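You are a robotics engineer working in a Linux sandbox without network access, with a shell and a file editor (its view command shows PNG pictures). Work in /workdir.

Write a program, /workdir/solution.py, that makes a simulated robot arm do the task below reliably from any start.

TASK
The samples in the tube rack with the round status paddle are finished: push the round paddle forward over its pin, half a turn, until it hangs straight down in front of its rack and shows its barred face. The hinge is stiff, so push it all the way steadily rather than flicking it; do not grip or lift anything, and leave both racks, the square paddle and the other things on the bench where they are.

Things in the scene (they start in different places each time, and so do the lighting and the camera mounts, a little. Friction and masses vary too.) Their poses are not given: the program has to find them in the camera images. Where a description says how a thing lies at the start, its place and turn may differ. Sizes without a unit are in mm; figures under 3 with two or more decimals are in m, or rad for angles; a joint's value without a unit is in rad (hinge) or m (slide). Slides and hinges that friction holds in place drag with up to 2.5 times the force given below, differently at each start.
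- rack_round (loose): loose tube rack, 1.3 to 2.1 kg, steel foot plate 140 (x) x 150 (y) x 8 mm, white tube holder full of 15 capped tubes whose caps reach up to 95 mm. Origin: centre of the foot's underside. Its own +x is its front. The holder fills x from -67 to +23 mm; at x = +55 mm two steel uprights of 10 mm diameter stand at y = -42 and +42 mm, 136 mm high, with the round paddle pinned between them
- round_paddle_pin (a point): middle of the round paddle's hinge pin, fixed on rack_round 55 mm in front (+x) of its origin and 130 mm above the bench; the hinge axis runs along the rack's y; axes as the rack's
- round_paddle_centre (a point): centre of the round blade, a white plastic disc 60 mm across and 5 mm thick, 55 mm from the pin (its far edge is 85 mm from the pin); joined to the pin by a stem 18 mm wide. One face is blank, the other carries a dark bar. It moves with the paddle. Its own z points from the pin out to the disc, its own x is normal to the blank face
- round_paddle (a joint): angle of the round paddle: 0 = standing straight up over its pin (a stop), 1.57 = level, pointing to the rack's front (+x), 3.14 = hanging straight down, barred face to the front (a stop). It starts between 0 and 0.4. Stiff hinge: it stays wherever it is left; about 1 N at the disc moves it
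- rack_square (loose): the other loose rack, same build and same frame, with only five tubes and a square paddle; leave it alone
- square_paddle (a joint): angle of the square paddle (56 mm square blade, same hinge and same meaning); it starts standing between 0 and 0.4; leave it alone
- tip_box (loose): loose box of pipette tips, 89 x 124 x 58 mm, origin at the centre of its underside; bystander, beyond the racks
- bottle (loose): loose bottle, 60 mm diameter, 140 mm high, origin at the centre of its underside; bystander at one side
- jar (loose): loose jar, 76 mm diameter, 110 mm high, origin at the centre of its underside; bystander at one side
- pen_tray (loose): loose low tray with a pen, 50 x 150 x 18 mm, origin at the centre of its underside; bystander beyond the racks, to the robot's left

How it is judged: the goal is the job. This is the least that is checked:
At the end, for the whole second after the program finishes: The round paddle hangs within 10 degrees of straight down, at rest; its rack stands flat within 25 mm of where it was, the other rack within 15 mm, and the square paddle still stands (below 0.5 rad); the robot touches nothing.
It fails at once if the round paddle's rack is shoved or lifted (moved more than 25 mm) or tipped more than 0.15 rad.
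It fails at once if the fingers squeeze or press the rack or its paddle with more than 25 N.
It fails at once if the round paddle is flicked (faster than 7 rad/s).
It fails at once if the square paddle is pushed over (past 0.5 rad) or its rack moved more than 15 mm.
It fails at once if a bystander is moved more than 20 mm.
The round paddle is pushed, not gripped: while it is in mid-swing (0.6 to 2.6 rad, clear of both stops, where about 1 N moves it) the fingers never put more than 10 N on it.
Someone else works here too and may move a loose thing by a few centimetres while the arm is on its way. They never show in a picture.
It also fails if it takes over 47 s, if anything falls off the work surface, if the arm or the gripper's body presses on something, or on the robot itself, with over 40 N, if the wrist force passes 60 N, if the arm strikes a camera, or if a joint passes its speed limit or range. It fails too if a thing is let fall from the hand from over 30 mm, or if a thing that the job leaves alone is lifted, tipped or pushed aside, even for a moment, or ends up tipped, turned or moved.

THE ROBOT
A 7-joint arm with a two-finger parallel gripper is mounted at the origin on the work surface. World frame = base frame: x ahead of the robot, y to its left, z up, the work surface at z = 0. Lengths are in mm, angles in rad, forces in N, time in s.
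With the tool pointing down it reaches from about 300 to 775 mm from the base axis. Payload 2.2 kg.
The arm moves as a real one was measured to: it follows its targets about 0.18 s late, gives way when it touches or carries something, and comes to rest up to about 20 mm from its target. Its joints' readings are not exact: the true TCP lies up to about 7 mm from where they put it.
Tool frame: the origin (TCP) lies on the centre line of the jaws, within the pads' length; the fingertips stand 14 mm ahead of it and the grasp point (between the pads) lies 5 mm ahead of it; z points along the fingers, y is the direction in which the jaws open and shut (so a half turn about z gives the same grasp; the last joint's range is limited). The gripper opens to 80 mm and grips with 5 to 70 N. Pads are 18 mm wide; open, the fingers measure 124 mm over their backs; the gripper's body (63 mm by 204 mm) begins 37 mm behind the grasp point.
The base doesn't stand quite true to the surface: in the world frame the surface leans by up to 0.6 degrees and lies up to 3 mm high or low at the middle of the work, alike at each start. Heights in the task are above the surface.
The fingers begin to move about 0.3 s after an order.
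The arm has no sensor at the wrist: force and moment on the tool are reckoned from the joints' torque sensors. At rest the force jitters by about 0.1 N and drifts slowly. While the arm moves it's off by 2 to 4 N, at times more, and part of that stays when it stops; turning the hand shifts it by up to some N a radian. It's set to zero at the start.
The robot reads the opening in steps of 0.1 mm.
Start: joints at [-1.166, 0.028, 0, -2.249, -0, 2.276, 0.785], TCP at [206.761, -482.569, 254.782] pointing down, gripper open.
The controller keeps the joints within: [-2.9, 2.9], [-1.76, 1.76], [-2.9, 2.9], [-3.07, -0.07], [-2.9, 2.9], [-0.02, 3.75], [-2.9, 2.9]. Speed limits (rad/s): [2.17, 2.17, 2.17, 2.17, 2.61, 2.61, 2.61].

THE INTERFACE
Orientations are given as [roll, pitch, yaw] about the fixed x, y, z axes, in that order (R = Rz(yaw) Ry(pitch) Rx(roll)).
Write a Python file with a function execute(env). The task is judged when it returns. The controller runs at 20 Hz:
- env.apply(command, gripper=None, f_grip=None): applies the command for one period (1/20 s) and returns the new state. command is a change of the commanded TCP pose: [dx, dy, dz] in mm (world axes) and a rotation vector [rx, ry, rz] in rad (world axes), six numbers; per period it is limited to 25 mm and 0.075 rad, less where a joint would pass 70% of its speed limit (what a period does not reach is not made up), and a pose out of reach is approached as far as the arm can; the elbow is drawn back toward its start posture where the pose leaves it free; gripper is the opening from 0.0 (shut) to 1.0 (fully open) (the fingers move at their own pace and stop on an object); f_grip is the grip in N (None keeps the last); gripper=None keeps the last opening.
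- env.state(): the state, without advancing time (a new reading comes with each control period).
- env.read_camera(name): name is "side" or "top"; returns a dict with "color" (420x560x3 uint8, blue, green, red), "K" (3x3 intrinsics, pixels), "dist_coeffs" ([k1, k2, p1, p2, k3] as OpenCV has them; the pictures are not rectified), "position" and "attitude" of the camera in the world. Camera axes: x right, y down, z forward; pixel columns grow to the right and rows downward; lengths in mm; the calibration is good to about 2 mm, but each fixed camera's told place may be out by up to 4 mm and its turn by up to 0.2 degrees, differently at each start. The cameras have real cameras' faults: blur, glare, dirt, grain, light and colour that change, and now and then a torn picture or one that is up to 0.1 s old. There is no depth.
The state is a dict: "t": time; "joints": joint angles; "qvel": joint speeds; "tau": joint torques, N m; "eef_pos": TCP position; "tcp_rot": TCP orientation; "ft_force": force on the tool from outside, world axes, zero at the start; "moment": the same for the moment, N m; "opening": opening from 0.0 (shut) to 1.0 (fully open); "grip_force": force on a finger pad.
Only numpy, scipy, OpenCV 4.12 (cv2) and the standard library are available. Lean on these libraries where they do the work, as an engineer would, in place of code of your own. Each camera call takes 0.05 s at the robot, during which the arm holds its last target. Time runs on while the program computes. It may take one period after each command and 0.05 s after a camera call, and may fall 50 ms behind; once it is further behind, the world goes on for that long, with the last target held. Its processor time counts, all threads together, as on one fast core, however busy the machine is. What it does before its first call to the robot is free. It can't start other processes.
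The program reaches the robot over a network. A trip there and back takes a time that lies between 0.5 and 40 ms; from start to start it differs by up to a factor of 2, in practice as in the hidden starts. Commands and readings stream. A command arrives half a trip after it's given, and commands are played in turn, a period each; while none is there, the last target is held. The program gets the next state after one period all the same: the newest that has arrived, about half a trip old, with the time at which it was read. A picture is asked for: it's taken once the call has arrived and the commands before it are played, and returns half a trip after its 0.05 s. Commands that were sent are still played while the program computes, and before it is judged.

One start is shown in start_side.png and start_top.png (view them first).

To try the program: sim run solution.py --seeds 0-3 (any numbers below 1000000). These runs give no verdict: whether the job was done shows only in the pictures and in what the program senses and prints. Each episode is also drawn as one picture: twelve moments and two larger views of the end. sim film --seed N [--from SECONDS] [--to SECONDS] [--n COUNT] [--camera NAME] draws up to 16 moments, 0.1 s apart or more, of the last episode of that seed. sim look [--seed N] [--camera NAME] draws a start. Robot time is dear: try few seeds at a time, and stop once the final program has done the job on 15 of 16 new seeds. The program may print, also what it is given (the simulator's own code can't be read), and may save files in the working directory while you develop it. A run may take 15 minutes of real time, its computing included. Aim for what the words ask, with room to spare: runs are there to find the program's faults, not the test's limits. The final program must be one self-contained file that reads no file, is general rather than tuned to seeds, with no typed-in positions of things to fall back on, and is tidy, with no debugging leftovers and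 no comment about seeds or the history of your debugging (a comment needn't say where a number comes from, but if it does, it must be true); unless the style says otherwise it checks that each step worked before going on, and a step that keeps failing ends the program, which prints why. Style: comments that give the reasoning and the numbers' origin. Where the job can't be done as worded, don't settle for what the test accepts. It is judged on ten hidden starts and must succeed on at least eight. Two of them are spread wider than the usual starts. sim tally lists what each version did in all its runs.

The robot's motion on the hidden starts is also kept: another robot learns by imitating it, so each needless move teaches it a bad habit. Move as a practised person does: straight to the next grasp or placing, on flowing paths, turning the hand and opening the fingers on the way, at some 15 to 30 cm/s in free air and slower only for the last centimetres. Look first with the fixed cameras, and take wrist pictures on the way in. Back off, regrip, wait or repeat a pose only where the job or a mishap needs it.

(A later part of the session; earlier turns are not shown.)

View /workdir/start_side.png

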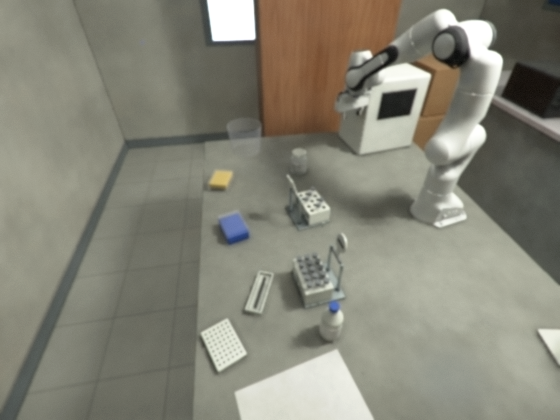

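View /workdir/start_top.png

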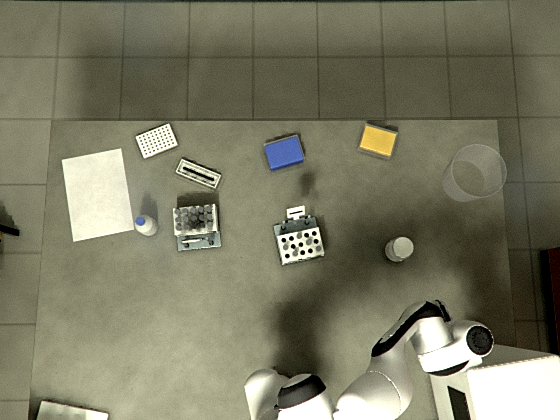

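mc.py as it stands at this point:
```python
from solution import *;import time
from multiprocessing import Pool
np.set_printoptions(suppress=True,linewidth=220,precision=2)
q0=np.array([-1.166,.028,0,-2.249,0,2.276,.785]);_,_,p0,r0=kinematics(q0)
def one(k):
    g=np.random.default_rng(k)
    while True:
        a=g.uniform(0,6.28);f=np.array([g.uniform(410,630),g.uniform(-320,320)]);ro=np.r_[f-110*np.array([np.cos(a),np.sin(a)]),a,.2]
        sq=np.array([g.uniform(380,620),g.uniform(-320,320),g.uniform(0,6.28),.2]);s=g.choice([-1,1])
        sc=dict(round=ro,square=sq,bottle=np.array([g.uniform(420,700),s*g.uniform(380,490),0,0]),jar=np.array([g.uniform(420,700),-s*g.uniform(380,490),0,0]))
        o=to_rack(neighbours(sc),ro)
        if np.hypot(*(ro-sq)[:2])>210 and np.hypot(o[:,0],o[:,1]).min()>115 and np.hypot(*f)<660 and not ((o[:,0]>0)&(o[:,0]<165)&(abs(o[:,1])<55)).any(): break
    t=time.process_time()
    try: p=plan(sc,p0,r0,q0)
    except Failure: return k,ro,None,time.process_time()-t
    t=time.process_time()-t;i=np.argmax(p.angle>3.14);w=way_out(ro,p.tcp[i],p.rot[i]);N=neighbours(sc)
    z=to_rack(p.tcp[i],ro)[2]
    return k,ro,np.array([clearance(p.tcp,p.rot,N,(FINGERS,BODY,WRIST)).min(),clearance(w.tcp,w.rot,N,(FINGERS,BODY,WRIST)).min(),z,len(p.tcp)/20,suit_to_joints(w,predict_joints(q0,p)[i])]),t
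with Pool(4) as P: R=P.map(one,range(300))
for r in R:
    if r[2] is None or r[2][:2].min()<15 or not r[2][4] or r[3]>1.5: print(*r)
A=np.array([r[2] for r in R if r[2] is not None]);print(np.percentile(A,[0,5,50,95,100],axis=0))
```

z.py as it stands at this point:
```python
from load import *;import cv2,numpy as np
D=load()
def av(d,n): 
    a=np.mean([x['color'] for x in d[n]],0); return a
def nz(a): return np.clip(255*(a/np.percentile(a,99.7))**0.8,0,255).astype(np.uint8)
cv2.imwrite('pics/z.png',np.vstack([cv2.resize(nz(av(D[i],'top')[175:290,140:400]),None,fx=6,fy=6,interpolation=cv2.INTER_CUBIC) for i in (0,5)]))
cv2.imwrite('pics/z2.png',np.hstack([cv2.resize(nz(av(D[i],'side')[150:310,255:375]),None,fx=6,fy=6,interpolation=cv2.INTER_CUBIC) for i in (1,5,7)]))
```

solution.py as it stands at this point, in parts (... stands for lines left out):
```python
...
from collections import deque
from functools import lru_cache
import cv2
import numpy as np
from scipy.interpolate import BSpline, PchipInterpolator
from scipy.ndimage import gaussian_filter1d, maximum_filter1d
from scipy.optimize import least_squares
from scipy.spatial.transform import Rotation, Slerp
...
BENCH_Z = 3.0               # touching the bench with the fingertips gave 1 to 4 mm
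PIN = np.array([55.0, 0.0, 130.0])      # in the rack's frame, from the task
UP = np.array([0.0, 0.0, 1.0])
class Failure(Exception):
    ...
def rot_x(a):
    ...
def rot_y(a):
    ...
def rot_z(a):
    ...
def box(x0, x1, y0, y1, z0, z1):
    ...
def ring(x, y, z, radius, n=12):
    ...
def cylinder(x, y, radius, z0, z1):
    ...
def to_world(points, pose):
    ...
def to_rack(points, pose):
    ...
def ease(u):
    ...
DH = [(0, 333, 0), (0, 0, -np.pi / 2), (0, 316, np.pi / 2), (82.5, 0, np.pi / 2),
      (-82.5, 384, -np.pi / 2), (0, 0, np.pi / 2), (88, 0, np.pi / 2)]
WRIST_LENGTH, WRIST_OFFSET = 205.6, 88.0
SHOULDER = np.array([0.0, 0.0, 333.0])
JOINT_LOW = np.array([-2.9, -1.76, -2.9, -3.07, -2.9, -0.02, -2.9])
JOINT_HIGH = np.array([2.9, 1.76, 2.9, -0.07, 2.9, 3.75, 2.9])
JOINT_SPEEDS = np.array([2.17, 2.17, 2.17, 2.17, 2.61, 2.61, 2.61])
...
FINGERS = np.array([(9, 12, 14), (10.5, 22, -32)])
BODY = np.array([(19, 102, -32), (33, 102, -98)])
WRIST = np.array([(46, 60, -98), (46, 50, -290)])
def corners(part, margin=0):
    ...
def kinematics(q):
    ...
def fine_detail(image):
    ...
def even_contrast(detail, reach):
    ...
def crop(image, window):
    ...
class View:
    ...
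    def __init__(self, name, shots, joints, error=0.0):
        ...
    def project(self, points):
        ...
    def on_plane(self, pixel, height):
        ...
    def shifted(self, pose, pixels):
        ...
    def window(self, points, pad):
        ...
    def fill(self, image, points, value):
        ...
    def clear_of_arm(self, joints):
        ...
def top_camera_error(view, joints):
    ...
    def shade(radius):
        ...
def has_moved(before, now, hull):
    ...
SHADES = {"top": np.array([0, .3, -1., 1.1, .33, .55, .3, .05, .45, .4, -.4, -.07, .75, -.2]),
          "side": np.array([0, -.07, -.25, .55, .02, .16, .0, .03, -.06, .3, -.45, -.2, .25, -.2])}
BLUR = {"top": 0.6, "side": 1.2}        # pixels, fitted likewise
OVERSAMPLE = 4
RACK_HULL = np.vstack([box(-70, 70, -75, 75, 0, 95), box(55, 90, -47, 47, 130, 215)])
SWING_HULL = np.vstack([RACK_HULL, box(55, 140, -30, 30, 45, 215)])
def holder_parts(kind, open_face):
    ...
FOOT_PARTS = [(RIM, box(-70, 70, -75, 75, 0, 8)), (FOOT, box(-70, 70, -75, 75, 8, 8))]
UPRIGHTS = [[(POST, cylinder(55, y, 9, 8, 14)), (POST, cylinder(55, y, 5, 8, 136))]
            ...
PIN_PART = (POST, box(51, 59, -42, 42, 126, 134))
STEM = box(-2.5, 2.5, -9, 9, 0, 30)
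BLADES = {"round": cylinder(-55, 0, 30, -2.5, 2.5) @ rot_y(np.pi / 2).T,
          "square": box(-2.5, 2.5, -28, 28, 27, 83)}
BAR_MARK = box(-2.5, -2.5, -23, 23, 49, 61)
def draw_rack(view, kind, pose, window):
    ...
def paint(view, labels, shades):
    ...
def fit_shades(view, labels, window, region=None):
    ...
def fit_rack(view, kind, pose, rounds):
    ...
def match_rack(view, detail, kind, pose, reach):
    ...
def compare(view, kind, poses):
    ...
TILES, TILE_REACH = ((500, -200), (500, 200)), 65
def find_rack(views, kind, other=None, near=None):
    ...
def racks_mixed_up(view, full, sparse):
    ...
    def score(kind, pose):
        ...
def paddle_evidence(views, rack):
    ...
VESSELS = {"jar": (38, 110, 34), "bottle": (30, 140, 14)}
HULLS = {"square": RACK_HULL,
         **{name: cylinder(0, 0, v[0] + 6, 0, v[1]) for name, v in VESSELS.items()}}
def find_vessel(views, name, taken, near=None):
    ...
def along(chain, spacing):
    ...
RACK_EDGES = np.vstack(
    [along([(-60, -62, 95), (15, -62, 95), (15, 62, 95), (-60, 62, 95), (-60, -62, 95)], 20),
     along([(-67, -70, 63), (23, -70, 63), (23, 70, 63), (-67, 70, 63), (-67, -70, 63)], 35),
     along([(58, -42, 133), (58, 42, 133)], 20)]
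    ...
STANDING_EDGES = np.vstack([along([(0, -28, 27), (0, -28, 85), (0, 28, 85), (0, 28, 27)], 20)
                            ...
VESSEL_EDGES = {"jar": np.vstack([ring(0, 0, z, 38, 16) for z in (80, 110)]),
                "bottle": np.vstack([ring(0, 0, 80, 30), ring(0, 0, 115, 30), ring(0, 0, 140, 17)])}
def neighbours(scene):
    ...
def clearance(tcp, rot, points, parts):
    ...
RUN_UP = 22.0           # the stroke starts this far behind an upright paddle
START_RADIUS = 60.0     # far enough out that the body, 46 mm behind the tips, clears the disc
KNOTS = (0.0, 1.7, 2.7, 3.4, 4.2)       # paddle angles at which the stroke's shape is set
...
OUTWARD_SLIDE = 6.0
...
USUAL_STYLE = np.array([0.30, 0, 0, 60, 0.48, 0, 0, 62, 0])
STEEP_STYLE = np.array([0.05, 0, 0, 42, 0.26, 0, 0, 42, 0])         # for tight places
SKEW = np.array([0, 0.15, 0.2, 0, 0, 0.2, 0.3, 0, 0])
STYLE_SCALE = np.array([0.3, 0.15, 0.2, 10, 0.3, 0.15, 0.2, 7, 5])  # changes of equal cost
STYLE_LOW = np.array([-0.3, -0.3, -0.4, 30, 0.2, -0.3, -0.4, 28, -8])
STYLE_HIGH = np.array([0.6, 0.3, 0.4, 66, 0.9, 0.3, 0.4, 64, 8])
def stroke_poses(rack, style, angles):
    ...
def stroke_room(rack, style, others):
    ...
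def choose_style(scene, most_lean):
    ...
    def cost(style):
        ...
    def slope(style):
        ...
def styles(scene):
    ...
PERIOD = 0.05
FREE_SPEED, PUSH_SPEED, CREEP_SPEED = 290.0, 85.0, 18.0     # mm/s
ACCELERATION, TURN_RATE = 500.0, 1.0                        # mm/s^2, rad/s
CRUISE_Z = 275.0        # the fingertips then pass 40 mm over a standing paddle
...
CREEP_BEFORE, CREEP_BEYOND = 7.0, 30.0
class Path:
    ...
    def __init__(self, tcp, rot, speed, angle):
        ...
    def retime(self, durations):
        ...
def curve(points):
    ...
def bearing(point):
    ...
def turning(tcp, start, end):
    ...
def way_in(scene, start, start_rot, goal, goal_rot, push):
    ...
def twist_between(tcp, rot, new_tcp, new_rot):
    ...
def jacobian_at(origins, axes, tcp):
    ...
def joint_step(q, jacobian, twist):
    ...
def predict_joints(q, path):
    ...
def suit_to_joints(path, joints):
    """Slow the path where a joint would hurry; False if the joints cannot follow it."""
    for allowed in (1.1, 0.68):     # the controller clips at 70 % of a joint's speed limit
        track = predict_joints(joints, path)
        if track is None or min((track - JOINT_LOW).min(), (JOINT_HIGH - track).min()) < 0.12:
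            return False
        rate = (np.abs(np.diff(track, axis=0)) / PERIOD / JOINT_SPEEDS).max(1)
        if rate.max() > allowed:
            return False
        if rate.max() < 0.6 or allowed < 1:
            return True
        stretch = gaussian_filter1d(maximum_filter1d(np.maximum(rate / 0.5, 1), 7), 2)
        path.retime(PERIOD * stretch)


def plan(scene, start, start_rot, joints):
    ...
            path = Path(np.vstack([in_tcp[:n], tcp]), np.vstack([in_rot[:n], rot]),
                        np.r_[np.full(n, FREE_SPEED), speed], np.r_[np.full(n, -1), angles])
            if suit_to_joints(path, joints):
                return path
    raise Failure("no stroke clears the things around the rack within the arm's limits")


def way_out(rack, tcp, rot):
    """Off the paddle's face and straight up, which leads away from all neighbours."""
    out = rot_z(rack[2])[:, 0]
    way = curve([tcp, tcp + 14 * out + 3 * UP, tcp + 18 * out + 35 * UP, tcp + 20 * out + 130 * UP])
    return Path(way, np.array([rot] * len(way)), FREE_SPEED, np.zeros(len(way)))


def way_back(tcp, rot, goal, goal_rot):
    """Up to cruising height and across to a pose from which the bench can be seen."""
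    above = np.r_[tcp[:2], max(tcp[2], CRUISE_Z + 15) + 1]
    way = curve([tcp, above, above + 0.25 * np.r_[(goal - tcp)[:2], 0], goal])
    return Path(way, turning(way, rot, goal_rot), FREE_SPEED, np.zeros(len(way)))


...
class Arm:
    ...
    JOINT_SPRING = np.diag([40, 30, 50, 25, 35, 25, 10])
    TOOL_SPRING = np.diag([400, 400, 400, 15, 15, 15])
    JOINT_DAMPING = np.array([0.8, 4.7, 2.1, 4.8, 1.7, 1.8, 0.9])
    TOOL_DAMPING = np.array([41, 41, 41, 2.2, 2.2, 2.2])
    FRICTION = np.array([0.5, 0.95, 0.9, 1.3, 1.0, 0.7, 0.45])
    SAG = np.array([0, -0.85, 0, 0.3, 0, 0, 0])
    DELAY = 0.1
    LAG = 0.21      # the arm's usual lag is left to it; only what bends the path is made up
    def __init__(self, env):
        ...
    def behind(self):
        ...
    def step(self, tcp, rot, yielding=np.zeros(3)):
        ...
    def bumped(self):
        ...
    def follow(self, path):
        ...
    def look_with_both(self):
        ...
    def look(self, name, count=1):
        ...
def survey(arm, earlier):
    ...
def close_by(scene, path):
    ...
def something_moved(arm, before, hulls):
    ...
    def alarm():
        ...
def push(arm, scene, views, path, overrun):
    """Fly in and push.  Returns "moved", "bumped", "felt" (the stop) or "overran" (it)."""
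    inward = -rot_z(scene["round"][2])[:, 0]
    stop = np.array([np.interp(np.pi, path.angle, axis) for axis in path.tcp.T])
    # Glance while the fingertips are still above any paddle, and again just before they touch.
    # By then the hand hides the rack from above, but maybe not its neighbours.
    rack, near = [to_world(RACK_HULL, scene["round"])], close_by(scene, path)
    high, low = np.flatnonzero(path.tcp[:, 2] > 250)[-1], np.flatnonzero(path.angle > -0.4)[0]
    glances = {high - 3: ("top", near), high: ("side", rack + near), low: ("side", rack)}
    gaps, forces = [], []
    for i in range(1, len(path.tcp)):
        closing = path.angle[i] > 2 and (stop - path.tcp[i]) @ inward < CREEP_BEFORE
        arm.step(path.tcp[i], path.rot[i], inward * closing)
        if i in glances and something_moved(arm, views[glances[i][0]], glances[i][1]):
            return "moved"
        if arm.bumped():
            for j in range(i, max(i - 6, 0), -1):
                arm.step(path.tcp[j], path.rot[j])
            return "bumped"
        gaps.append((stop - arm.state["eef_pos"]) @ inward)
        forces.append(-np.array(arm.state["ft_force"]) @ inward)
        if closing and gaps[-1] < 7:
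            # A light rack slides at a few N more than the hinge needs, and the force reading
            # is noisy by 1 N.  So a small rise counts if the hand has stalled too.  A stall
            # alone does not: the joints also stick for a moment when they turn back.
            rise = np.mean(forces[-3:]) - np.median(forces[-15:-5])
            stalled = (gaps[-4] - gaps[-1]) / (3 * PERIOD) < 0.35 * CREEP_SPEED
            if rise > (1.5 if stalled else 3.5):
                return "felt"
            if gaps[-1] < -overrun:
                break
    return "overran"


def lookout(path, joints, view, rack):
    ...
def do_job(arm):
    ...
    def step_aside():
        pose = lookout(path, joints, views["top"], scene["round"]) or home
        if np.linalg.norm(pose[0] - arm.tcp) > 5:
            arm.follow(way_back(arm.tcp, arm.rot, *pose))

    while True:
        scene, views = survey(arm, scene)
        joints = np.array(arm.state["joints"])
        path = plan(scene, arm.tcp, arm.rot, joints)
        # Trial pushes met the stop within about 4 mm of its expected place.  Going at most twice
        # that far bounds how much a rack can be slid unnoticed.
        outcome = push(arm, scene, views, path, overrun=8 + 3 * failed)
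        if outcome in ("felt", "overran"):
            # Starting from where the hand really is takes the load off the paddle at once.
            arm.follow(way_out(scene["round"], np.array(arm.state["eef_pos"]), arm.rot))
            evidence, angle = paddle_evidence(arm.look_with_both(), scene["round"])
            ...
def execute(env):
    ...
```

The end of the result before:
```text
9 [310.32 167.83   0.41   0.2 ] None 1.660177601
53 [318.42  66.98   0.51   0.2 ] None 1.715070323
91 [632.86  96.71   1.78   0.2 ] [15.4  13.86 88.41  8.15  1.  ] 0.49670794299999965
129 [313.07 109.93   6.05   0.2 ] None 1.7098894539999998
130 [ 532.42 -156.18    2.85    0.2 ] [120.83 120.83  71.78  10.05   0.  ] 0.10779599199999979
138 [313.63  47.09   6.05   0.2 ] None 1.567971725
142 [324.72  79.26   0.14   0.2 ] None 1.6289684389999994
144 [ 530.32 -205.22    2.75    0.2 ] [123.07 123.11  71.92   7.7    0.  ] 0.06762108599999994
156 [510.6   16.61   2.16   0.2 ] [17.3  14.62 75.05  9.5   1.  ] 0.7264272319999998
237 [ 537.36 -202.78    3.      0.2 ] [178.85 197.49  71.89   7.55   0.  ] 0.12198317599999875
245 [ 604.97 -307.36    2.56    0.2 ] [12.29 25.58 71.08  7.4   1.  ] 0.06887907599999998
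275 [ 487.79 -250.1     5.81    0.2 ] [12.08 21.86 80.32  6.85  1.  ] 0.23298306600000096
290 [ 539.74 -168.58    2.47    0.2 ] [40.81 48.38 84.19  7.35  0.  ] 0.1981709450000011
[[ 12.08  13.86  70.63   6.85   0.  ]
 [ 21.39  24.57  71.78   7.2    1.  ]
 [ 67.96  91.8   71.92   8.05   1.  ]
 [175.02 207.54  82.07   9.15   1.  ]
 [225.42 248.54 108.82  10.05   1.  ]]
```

```bash
cd /workdir; python3 - <<'E'
s=open('solution.py').read()
a='''        if track is None or min((track - JOINT_LOW).min(), (JOINT_HIGH - track).min()) < 0.12:
'''
assert a in s
s=s.replace(a,'''        if track is None or np.any(np.minimum(track - JOINT_LOW, JOINT_HIGH - track) < margin):
''').replace('''    for allowed in (1.1, 0.68): ''','''    # The elbow's bend hardly depends on the controller's choice, so it needs the least margin.
    margin = np.array([0.12, 0.12, 0.12, 0.03, 0.12, 0.12, 0.12])
    for allowed in (1.1, 0.68): ''')
open('solution.py','w').write(s)
s=open('mc.py').read()
s=s.replace("    z=to_rack","    if k in (130,144,237,290): tr=predict_joints(predict_joints(q0,p)[i],w);print(k,tr[::4],(abs(np.diff(tr,axis=0))*20/JOINT_SPEEDS).max())\n    z=to_rack").replace("range(300)","(9,53,129,138,142,130,144,237,290)").replace("if r[2] is None or","if 1 or")
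open('mc2.py','w').write(s)
E
OMP_NUM_THREADS=1 OPENBLAS_NUM_THREADS=1 python3 mc2.py
```

```text
130 [[-0.18  0.4  -0.12 -2.66 -0.11  3.54 -2.24]
 [-0.18  0.37 -0.12 -2.69 -0.1   3.54 -2.25]
 [-0.18  0.25 -0.12 -2.74 -0.09  3.48 -2.26]
 [-0.14  0.07 -0.15 -2.78 -0.05  3.34 -2.3 ]
 [-0.74 -0.06  0.44 -2.85 -0.14  3.24 -2.21]
 [-0.24 -0.1  -0.08 -2.79 -0.18  3.17 -2.21]] 6.805629705067844
237 [[-0.64  0.44  0.29 -2.6   0.22  3.52  0.26]
 [-0.65  0.41  0.29 -2.63  0.2   3.52  0.28]
 [-0.68  0.3   0.31 -2.68  0.17  3.46  0.32]
 [-0.79  0.13  0.4  -2.72  0.08  3.33  0.41]
 [-1.94  0.04  1.47 -2.72 -0.27  3.22  0.69]
 [-2.38  0.11  1.84 -2.7  -0.62  3.15  0.96]] 5.096415014892142
290 [[-0.13  0.37 -0.32 -2.44 -1.27  3.27  2.38]
 [-0.13  0.34 -0.31 -2.46 -1.29  3.26  2.39]
 [-0.35  0.22 -0.06 -2.56 -1.07  3.17  2.14]
 [-0.6   0.05  0.27 -2.67 -0.53  3.09  1.67]
 [-0.56 -0.07  0.3  -2.69 -0.17  3.    1.39]
 [-0.51 -0.11  0.26 -2.69 -0.11  2.96  1.35]] 1.210204814338914
multiprocessing.pool.RemoteTraceback: 
"""
Traceback (most recent call last):
  File "/workdir/mc2.py", line 17, in one
    if k in (130,144,237,290): tr=predict_joints(predict_joints(q0,p)[i],w);print(k,tr[::4],(abs(np.diff(tr,axis=0))*20/JOINT_SPEEDS).max())
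                                                                                    ~~^^^^^
TypeError: 'NoneType' object is not subscriptable
"""

The above exception was the direct cause of the following exception:

Traceback (most recent call last):
  File "/workdir/mc2.py", line 20, in <module>
    with Pool(4) as P: R=P.map(one,(9,53,129,138,142,130,144,237,290))
                         ~~~~~^^^^^^^^^^^^^^^^^^^^^^^^^^^^^^^^^^^^^^^^
TypeError: 'NoneType' object is not subscriptable
```

```bash
cd /workdir; python3 - <<'E'
s=open('solution.py').read()
a=s.index("def way_out");b=s.index("def way_back")
s=s[:a]+'''def way_out(rack, tcp, rot, upright, joints):
    """Off the paddle's face and straight up, which leads away from all neighbours.

    The hand keeps its lean unless that would line it up with the forearm as it rises.
    """
    out = rot_z(rack[2])[:, 0]
    for end_rot, lift in ((rot, 130), (upright, 130), (upright, 80), (rot, 40)):
        way = curve([tcp, tcp + 14 * out + 3 * UP, tcp + 18 * out + lift / 4 * UP,
                     tcp + 20 * out + lift * UP])
        path = Path(way, turning(way, rot, end_rot), FREE_SPEED, np.zeros(len(way)))
        if suit_to_joints(path, joints):
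            break
    return path


'''+s[b:]
a='''            arm.follow(way_out(scene["round"], np.array(arm.state["eef_pos"]), arm.rot))
'''
assert a in s
s=s.replace(a,'''            upright = path.rot[np.argmax(path.angle > 0)]
            arm.follow(way_out(scene["round"], np.array(arm.state["eef_pos"]), arm.rot, upright,
                               np.array(arm.state["joints"])))
''')
open('solution.py','w').write(s)
s=open('mc.py').read().replace("way_out(ro,p.tcp[i],p.rot[i])","way_out(ro,p.tcp[i],p.rot[i],p.rot[np.argmax(p.angle>0)],predict_joints(q0,p)[i])").replace("[i])]),t","[i]),w.tcp[-1,2]-w.tcp[0,2],clearance(w.tcp,w.rot,to_world(RACK_EDGES,ro),(FINGERS,BODY)).min()]),t").replace("or r[3]>1.5","or r[3]>1.5 or r[2][5]<100").replace("range(300)","range(500)")
open('mc.py','w').write(s)
E
OMP_NUM_THREADS=1 OPENBLAS_NUM_THREADS=1 python3 mc.py
```

```text
86 [531.02 146.8    3.87   0.2 ] [21.81 22.42 76.6   8.85  1.   40.    6.26] 0.14064159600000004
91 [632.86  96.71   1.78   0.2 ] [ 15.4   13.92  88.41   8.15   1.   130.     4.44] 0.5039337810000002
144 [ 530.32 -205.22    2.75    0.2 ] [123.07 123.13  71.92   7.7    1.    80.    10.11] 0.06746790000000047
156 [510.6   16.61   2.16   0.2 ] [ 17.3   14.6   75.05   9.5    1.   130.     3.97] 0.7394931140000001
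237 [ 537.36 -202.78    3.      0.2 ] [178.85 197.49  71.89   7.55   1.    40.    10.04] 0.12897841599999982
245 [ 604.97 -307.36    2.56    0.2 ] [ 12.29  25.58  71.08   7.4    1.   130.    11.56] 0.07674099399999967
275 [ 487.79 -250.1     5.81    0.2 ] [ 12.08  21.86  80.32   6.85   1.   130.     5.95] 0.24283083599999955
290 [ 539.74 -168.58    2.47    0.2 ] [40.81 45.02 84.19  7.35  1.   40.    3.82] 0.21414408500000093
394 [ 681.02 -319.06    2.9     0.2 ] [ 14.58  21.82  70.68   7.65   1.   130.     9.72] 0.10246518299999963
[[ 12.08  13.92  70.63   6.4    1.    40.     1.96]
 [ 21.46  25.06  71.78   7.15   1.   130.     4.7 ]
 [ 71.05  93.46  71.92   8.05   1.   130.     9.46]
 [174.22 207.62  83.59   9.25   1.   130.    10.19]
 [241.74 274.77 108.82  11.05   1.   130.    11.56]]
```

```bash
cd /workdir; sim run solution.py --seeds 100-107 | grep -v 'printed:' | sed 's/(forces smoothed.*limit)//'
cat > ends.py <<'E'
import cv2,glob,sys,numpy as np,os
rows=[]
for k in sys.argv[1:]:
    f=max(glob.glob(f'pics/film_*_{k}.png'),key=os.path.getmtime);im=cv2.imread(f)
    a=cv2.resize(im[70:210,70:230],(400,350),interpolation=cv2.INTER_CUBIC);b=cv2.resize(im[815:1095,740:1060],(400,350),interpolation=cv2.INTER_CUBIC)
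    cv2.putText(a,k,(5,25),0,.9,(0,255,255),2);rows.append(np.hstack([a,b]))
cv2.imwrite('pics/z.png',cv2.convertScaleAbs(np.vstack([np.hstack(rows[i:i+2]) for i in range(0,len(rows),2)]),alpha=1.3))
E
python3 ends.py 100 101 102 103 104 105 106 107
```

View /workdir/pics/z.png

```text
seed 100: ran (12.38 s, 0.42 s of it while the program computed)
  peaks : {'wrist_N': 6.03, 'joint_speed': 0.41}
    The paddle was pushed down to its stop.
seed 101: ran (10.57 s, 0.42 s of it while the program computed)
  peaks : {'wrist_N': 5.53, 'joint_speed': 0.25}
    The paddle was pushed down to its stop.
seed 102: ran (12.02 s, 0.39 s of it while the program computed)
  peaks : {'wrist_N': 6.45, 'joint_speed': 0.5}
    The paddle was pushed down to its stop.
seed 103: ran (10.34 s, 0.31 s of it while the program computed)
  peaks : {'wrist_N': 5.02, 'joint_speed': 0.29}
    The paddle was pushed down to its stop.
seed 104: ran (11.63 s, 0.88 s of it while the program computed)
  peaks : {'wrist_N': 5.64, 'joint_speed': 0.48}
    The paddle was pushed down to its stop.
seed 105: ran (10.72 s, 0.53 s of it while the program computed)
  peaks : {'wrist_N': 4.41, 'joint_speed': 0.29}
    The paddle was pushed down to its stop.
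seed 106: ran (11.32 s, 0.51 s of it while the program computed)
  peaks : {'wrist_N': 8.13, 'joint_speed': 0.5}
    The paddle was pushed down to its stop.
seed 107: ran (14.77 s, 0.72 s of it while the program computed)
  peaks : {'wrist_N': 3.61, 'joint_speed': 0.43}
    No stop was felt, but the pictures do not show the paddle short of it.
seed 100 drawn, picture: /workdir/pics/film_57_100.png
seed 101 drawn, picture: /workdir/pics/film_57_101.png
seed 102 drawn, picture: /workdir/pics/film_57_102.png
seed 103 drawn, picture: /workdir/pics/film_57_103.png
seed 104 drawn, picture: /workdir/pics/film_57_104.png
seed 105 drawn, picture: /workdir/pics/film_57_105.png
seed 106 drawn, picture: /workdir/pics/film_57_106.png
seed 107 drawn, picture: /workdir/pics/film_57_107.png
8 run
```

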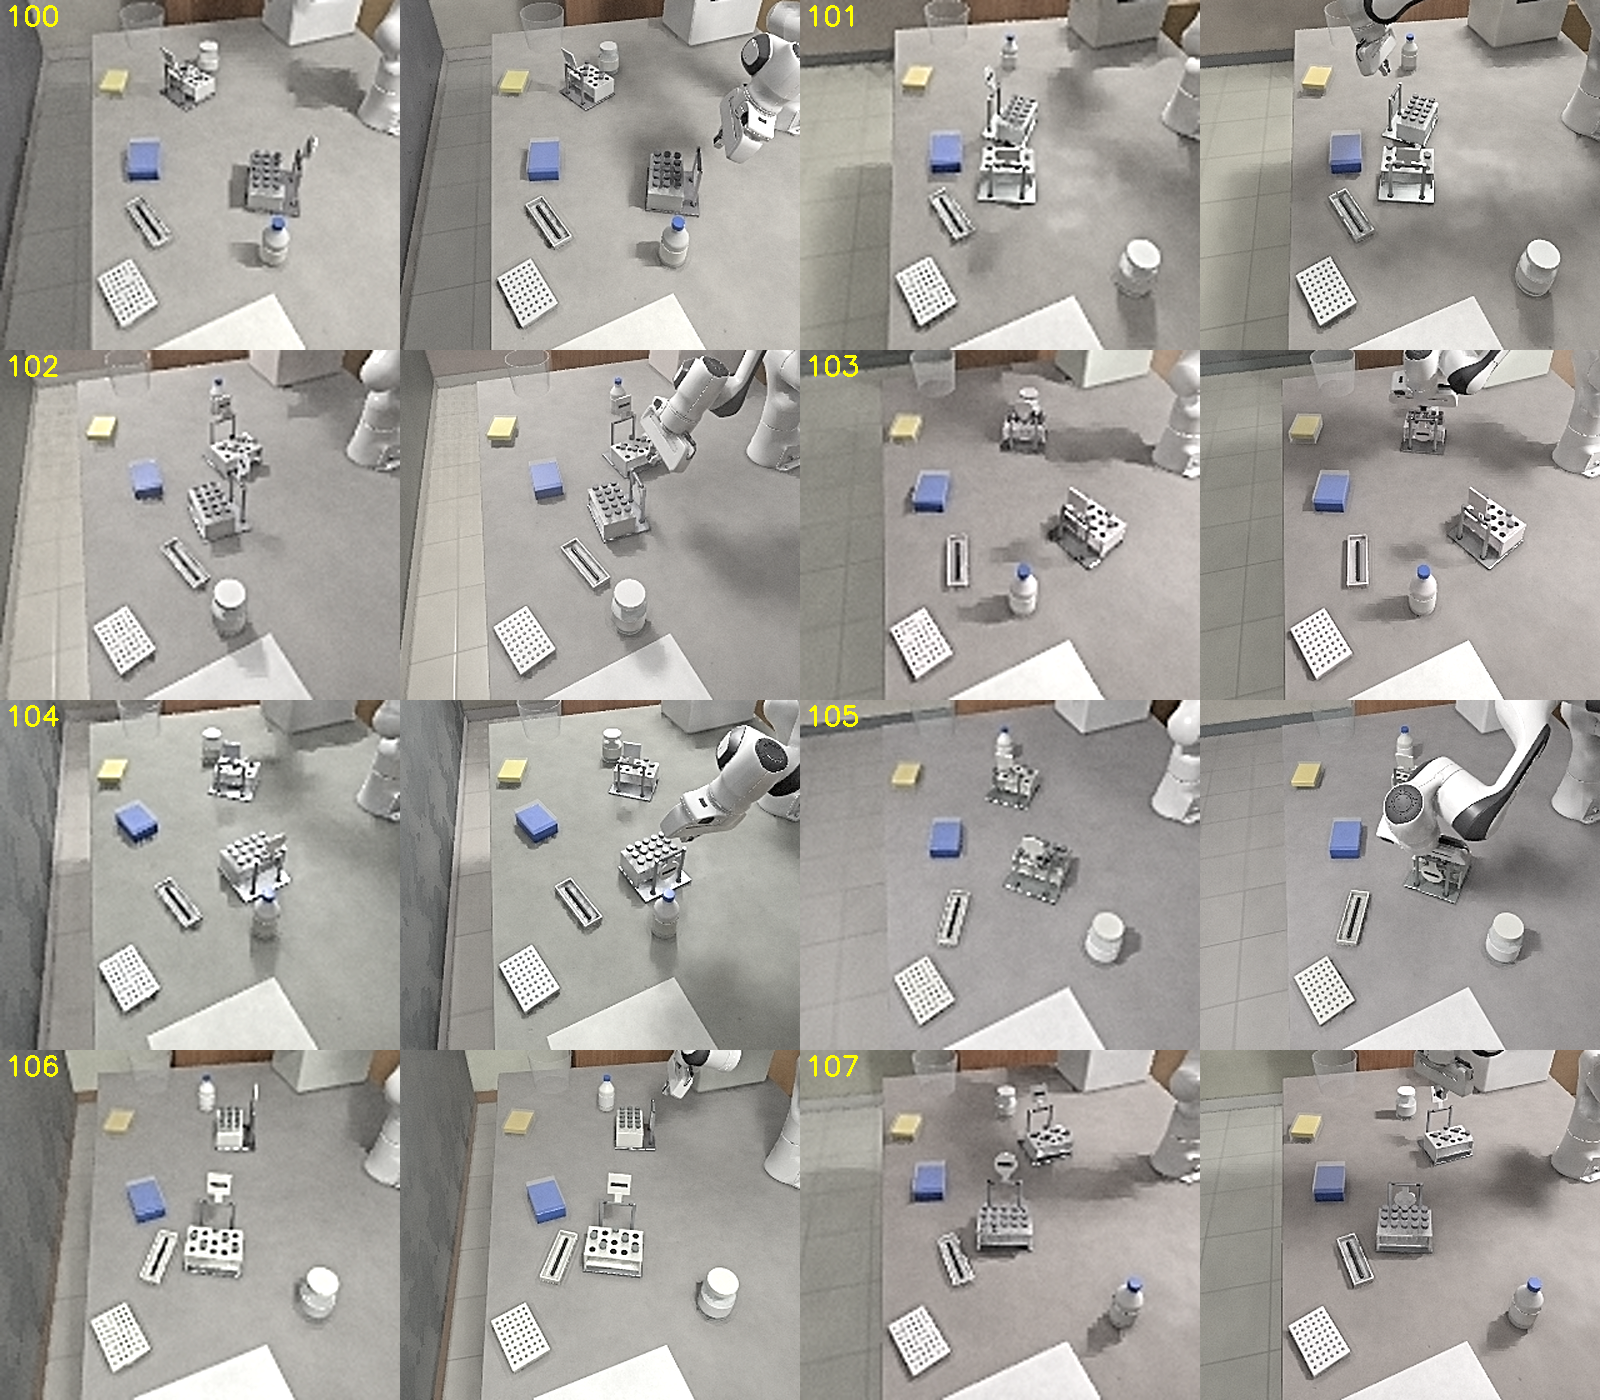

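```bash
cd /workdir; cat > hook2.py <<'E'

_push, _ev = push, paddle_evidence
def push(arm, scene, views, path, overrun):
    np.set_printoptions(suppress=True, linewidth=220, precision=1, legacy='1.25')
    ro = scene['round']; R = rot_z(ro[2]); L = []; st = arm.step
    def step(*a):
        st(*a); L.append((arm.state, arm.behind()))
    arm.step = step; o = _push(arm, scene, views, path, overrun); del arm.step
    stop = np.array([np.interp(np.pi, path.angle, x) for x in path.tcp.T])
    print(ro.round(2).tolist(), arm.top_error, o, 'stop', to_rack(stop, ro))
    for i in list(range(len(L) - 90, len(L) - 24, 6)) + list(range(len(L) - 24, len(L))):
        s, b = L[i]; print(round(path.angle[i + 1], 2), round((s['eef_pos'] - stop) @ R[:, 0], 1), 'F', s['ft_force'] @ R, 'beh', b @ R)
    return o
def paddle_evidence(views, rack):
    for v in views.values():
        p = np.r_[rack[:3], 3.0]
        if v.name == 'side': p = match_rack(v, v.detail, 'round', p, 4)[1]
        p, s = fit_rack(v, 'round', p, 6); print(v.name, round(s, 2), to_rack(np.r_[p[:2], 3], rack), round(p[3], 2))
    e = _ev(views, rack); print(e); return e
E
cat solution.py hook2.py > dev.py; sim run dev.py --seeds 106,107
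```

```text
seed 106: ran (11.32 s, 0.51 s of it while the program computed)
  peaks (forces smoothed over 0.04 s; joint_speed as a share of its limit): {'wrist_N': 8.13, 'joint_speed': 0.5}
  printed:
    [455.76, -248.77, 2.92, 0.15] [-2.9  0.6  0. ] felt stop [71.9 -0.  71.9]
    -0.04 -46.8 F [1.8 4.  2. ] beh [-1.2 -2.5  1.9]
    0.36 -24.7 F [-0.5  3.5 -0.7] beh [ 1.2 -1.5 -0.8]
    0.77 -1.1 F [-0.4  2.4  1. ] beh [ 2.2 -1.1 -2.1]
    1.19 21.7 F [1.4 2.6 2.6] beh [ 0.  -0.6 -2.2]
    1.5 35.9 F [1.1 2.2 2.7] beh [-1.4  0.5 -4. ]
    1.71 40.7 F [1.7 1.3 1.9] beh [-2.1  0.6 -1.2]
    1.87 45.0 F [1.5 1.4 2.5] beh [-4.   1.4 -0.2]
    2.02 43.1 F [1.3 2.  1.4] beh [ 2.  -1.3 -0.4]
    2.2 42.2 F [1.9 2.6 2.5] beh [ 5.6  0.7 -0.9]
    2.42 40.8 F [2.  1.1 3.4] beh [ 4.1  1.4 -0.1]
    2.74 34.9 F [ 2.7  1.3 -0. ] beh [ 0.8 -0.9  1.3]
    2.97 20.4 F [2.6 3.  1.4] beh [-0.8 -0.2  0.2]
    3.0 18.0 F [4.3 3.1 1.6] beh [-0.9 -0.   0.2]
    3.01 15.9 F [3.4 3.4 1.9] beh [-0.9  0.1  0.3]
    3.03 14.0 F [3.7 2.4 1.2] beh [-1.   0.2  0.4]
    3.05 12.3 F [2.1 0.3 1.1] beh [-1.1  0.2  0.5]
    3.06 10.8 F [3.5 0.9 3.4] beh [-1.2  0.3  0.6]
    3.07 9.5 F [3.6 3.  2.5] beh [-1.2  0.3  0.7]
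    3.09 8.4 F [2.2 3.7 1.7] beh [-1.2  0.4  0.7]
    3.1 7.4 F [2.3 2.4 1.8] beh [-1.2  0.4  0.6]
    3.11 6.6 F [2.4 2.6 1.6] beh [-1.2  0.5  0.5]
    3.13 5.7 F [3.3 3.3 1.8] beh [-1.2  0.6  0.3]
    3.14 5.0 F [3.4 3.4 2.6] beh [-1.3  0.6  0.2]
    3.15 4.2 F [3.7 2.8 2.9] beh [-1.4  0.7  0.1]
    3.17 3.5 F [4.7 2.7 2.8] beh [-1.6  0.7 -0.1]
    3.18 2.7 F [3.9 1.2 1.6] beh [-1.7  0.7 -0.2]
    3.19 1.9 F [5.  1.1 1.4] beh [-1.7  0.6 -0.3]
    3.21 1.1 F [5.2 0.4 1.1] beh [-1.8  0.6 -0.4]
    3.22 0.2 F [5.4 1.2 0.4] beh [-1.8  0.6 -0.5]
    3.23 -0.7 F [ 5.3  0.7 -0. ] beh [-1.8  0.6 -0.6]
    3.25 -1.6 F [ 4.  -0.2  0.1] beh [-1.8  0.5 -0.6]
    3.26 -2.4 F [ 4.2 -0.3 -0.1] beh [-1.8  0.5 -0.6]
    3.27 -2.8 F [5.6 0.4 3.4] beh [-2.3  0.5 -0.5]
    3.29 -3.0 F [6.4 0.1 3.3] beh [-3.   0.5 -0.6]
    3.3 -3.1 F [ 7.3 -0.9  3.7] beh [-3.8  0.5 -0.8]
    top 0.59 [-0.1 -0.2  0. ] 3.08
    side 0.84 [-0.3 -1.8  0. ] 3.14
    (0.06939360347074741, 0.1)
    The paddle was pushed down to its stop.
seed 107: ran (14.77 s, 0.72 s of it while the program computed)
  peaks (forces smoothed over 0.04 s; joint_speed as a share of its limit): {'wrist_N': 3.61, 'joint_speed': 0.43}
  printed:
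    [623.08, 152.84, 4.48, 0.23] [-0.6 -2.3  0. ] overran stop [71.9  0.  71.9]
    -0.35 -72.2 F [-6.4 -1.5  0.9] beh [0.9 0.5 3. ]
    0.07 -41.4 F [-7.5  1.8  0. ] beh [-0.7 -1.7  3.5]
    0.48 -17.9 F [-6.8 -0.2 -0.2] beh [ 1.2 -0.7 -1. ]
    0.89 6.0 F [-6.6  1.7  1.2] beh [ 1.3 -0.3 -1.1]
    1.31 26.1 F [-8.2  0.2  2. ] beh [ 0.2  1.3 -2.4]
    1.72 38.0 F [-6.2  0.   3. ] beh [-1.   1.7 -1.8]
    2.06 42.3 F [-7.5  1.8  1.9] beh [ 0.4  1.7 -0.3]
    2.47 47.8 F [-5.2  0.8  2.6] beh [-1.   2.4 -0.5]
    2.82 34.9 F [-5.5  0.1  2.4] beh [-3.1  0.8  0.9]
    3.01 19.9 F [-2.9  1.3  1.5] beh [-4.4 -1.2  1.9]
    3.1 9.7 F [-5.1  1.1  1.3] beh [-3.2 -1.1  1.3]
    3.18 6.0 F [-2.7  0.1  1.6] beh [-4.8 -1.2  0.7]
    3.19 5.3 F [-2.1 -0.6  2.7] beh [-5.  -1.2  0.6]
    3.21 4.6 F [-2.4 -0.3  1.9] beh [-5.2 -1.2  0.5]
    3.22 3.9 F [-4.  -1.1  1.8] beh [-5.4 -1.1  0.4]
    3.23 3.2 F [-3.  -0.2  1.3] beh [-5.5 -1.1  0.3]
    3.24 2.5 F [-2.7  0.4  1. ] beh [-5.7 -1.   0.2]
    3.26 1.8 F [-2.4  0.8  1.5] beh [-5.9 -1.  -0.1]
    3.27 1.0 F [-2.5  1.4  1.1] beh [-6.  -0.9 -0.4]
    3.28 0.2 F [-3.5  1.2  0. ] beh [-6.1 -0.8 -0.6]
    3.3 -0.7 F [-3.7  0.3 -0.6] beh [-6.1 -0.6 -0.9]
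    3.31 -1.6 F [-4.   0.4  0.1] beh [-6.1 -0.5 -1.2]
    3.32 -2.4 F [-3.8  0.5  0. ] beh [-6.1 -0.4 -1.4]
    3.34 -3.4 F [-2.8  0.1  1.1] beh [-6.1 -0.2 -1.7]
    3.35 -4.3 F [-1.6 -0.7  1.8] beh [-6.1 -0.1 -1.9]
    3.36 -5.1 F [-3.7 -0.9  1.5] beh [-6.1  0.1 -2.1]
    3.38 -5.9 F [-2.2  0.5 -0.8] beh [-6.3  0.2 -2.3]
    3.39 -6.0 F [-2.1  0.7 -0.6] beh [-7.   0.3 -2.4]
    3.4 -6.0 F [-2.   0.7 -0.4] beh [-7.9  0.3 -2.4]
    3.42 -6.1 F [-1.9  0.8 -0.5] beh [-8.8  0.3 -2.4]
    3.43 -6.2 F [-2.4  0.6 -0.2] beh [-9.6  0.3 -2.5]
    3.44 -6.4 F [-2.9  0.6 -1.1] beh [-10.2   0.4  -2.5]
    3.45 -6.8 F [-2.4  0.6 -1.3] beh [-10.7   0.6  -2.5]
    3.47 -7.4 F [-2.1  0.7 -0.9] beh [-11.    0.8  -2.5]
    3.48 -8.2 F [-2.   0.2 -0.5] beh [-11.2   1.1  -2.5]
    top 0.61 [-5.  -1.6  0. ] 3.0
    side 0.51 [-9.7 -5.7  0. ] 3.11
    (0.032710152883647314, 2.85)
    top 0.63 [-4.2 -0.4  0. ] 3.03
    side 0.57 [-9.9 -5.8  0. ] 3.14
    (0.06934214205307399, 0.4)
    No stop was felt, but the pictures do not show the paddle short of it.
seed 106 drawn, picture: /workdir/pics/film_59_106.png
seed 107 drawn, picture: /workdir/pics/film_59_107.png
2 run
```

```bash
cd /workdir; python3 - <<'E'
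s=open('solution.py').read()
a=s.index("            # A light rack slides at a few N");b=s.index("            if gaps[-1] < -overrun")
s=s[:a]+'''            # A light rack slides at a few N more than the hinge needs, and the force reading
            # is noisy by 1 N.  So a small rise counts if the hand has stalled too.  The joints
            # also stick for a moment when they turn back, so a stall alone counts only if it is
            # a dead one and the hand is already past the stop's expected place.
            rise = np.mean(forces[-3:]) - np.median(forces[-15:-5])
            pace = (gaps[-4] - gaps[-1]) / (3 * PERIOD) / CREEP_SPEED
            if rise > (1.5 if pace < 0.35 else 3.5) or (pace < 0.15 and gaps[-1] < -1):
                return "felt"
'''+s[b:]
a='''        # Trial pushes met the stop within about 4 mm of its expected place.  Going at most twice
        # that far bounds how much a rack can be slid unnoticed.
'''
assert a in s
s=s.replace(a,'''        # Trial pushes met the stop within about 6 mm of its expected place.  Going only a little
        # further than that bounds how much a rack can be slid unnoticed.
''').replace("overrun=8 + 3","overrun=9 + 3")
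open('solution.py','w').write(s)
E
sim run solution.py --seeds 200-207 | grep -v 'printed:\|drawn' | sed 's/(forces smoothed.*limit)//'; python3 ends.py 200 201 202 203 204 205 206 207
```

View /workdir/pics/z.png

```text
seed 200: ran (12.2 s, 0.81 s of it while the program computed)
  peaks : {'wrist_N': 4.36, 'joint_speed': 0.45}
    The paddle was pushed down to its stop.
seed 201: ran (10.78 s, 0.46 s of it while the program computed)
  peaks : {'wrist_N': 4.19, 'joint_speed': 0.3}
    The paddle was pushed down to its stop.
seed 202: ran (11.12 s, 0.61 s of it while the program computed)
  peaks : {'wrist_N': 4.94, 'joint_speed': 0.31}
    The paddle was pushed down to its stop.
seed 203: ran (10.82 s, 0.74 s of it while the program computed)
  peaks : {'wrist_N': 3.49, 'joint_speed': 0.26}
    The paddle was pushed down to its stop.
seed 204: ran (12.04 s, 0.41 s of it while the program computed)
  peaks : {'wrist_N': 4.31, 'joint_speed': 0.41}
    The paddle was pushed down to its stop.
seed 205: ran (11.05 s, 0.78 s of it while the program computed)
  peaks : {'wrist_N': 4.41, 'joint_speed': 0.33}
    The paddle was pushed down to its stop.
seed 206: ran (11.96 s, 0.83 s of it while the program computed)
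  peaks : {'wrist_N': 3.93, 'joint_speed': 0.32}
    The paddle was pushed down to its stop.
seed 207: ran (12.68 s, 0.72 s of it while the program computed)
  peaks : {'wrist_N': 4.54, 'joint_speed': 0.35}
    The paddle was pushed down to its stop.
8 run
```

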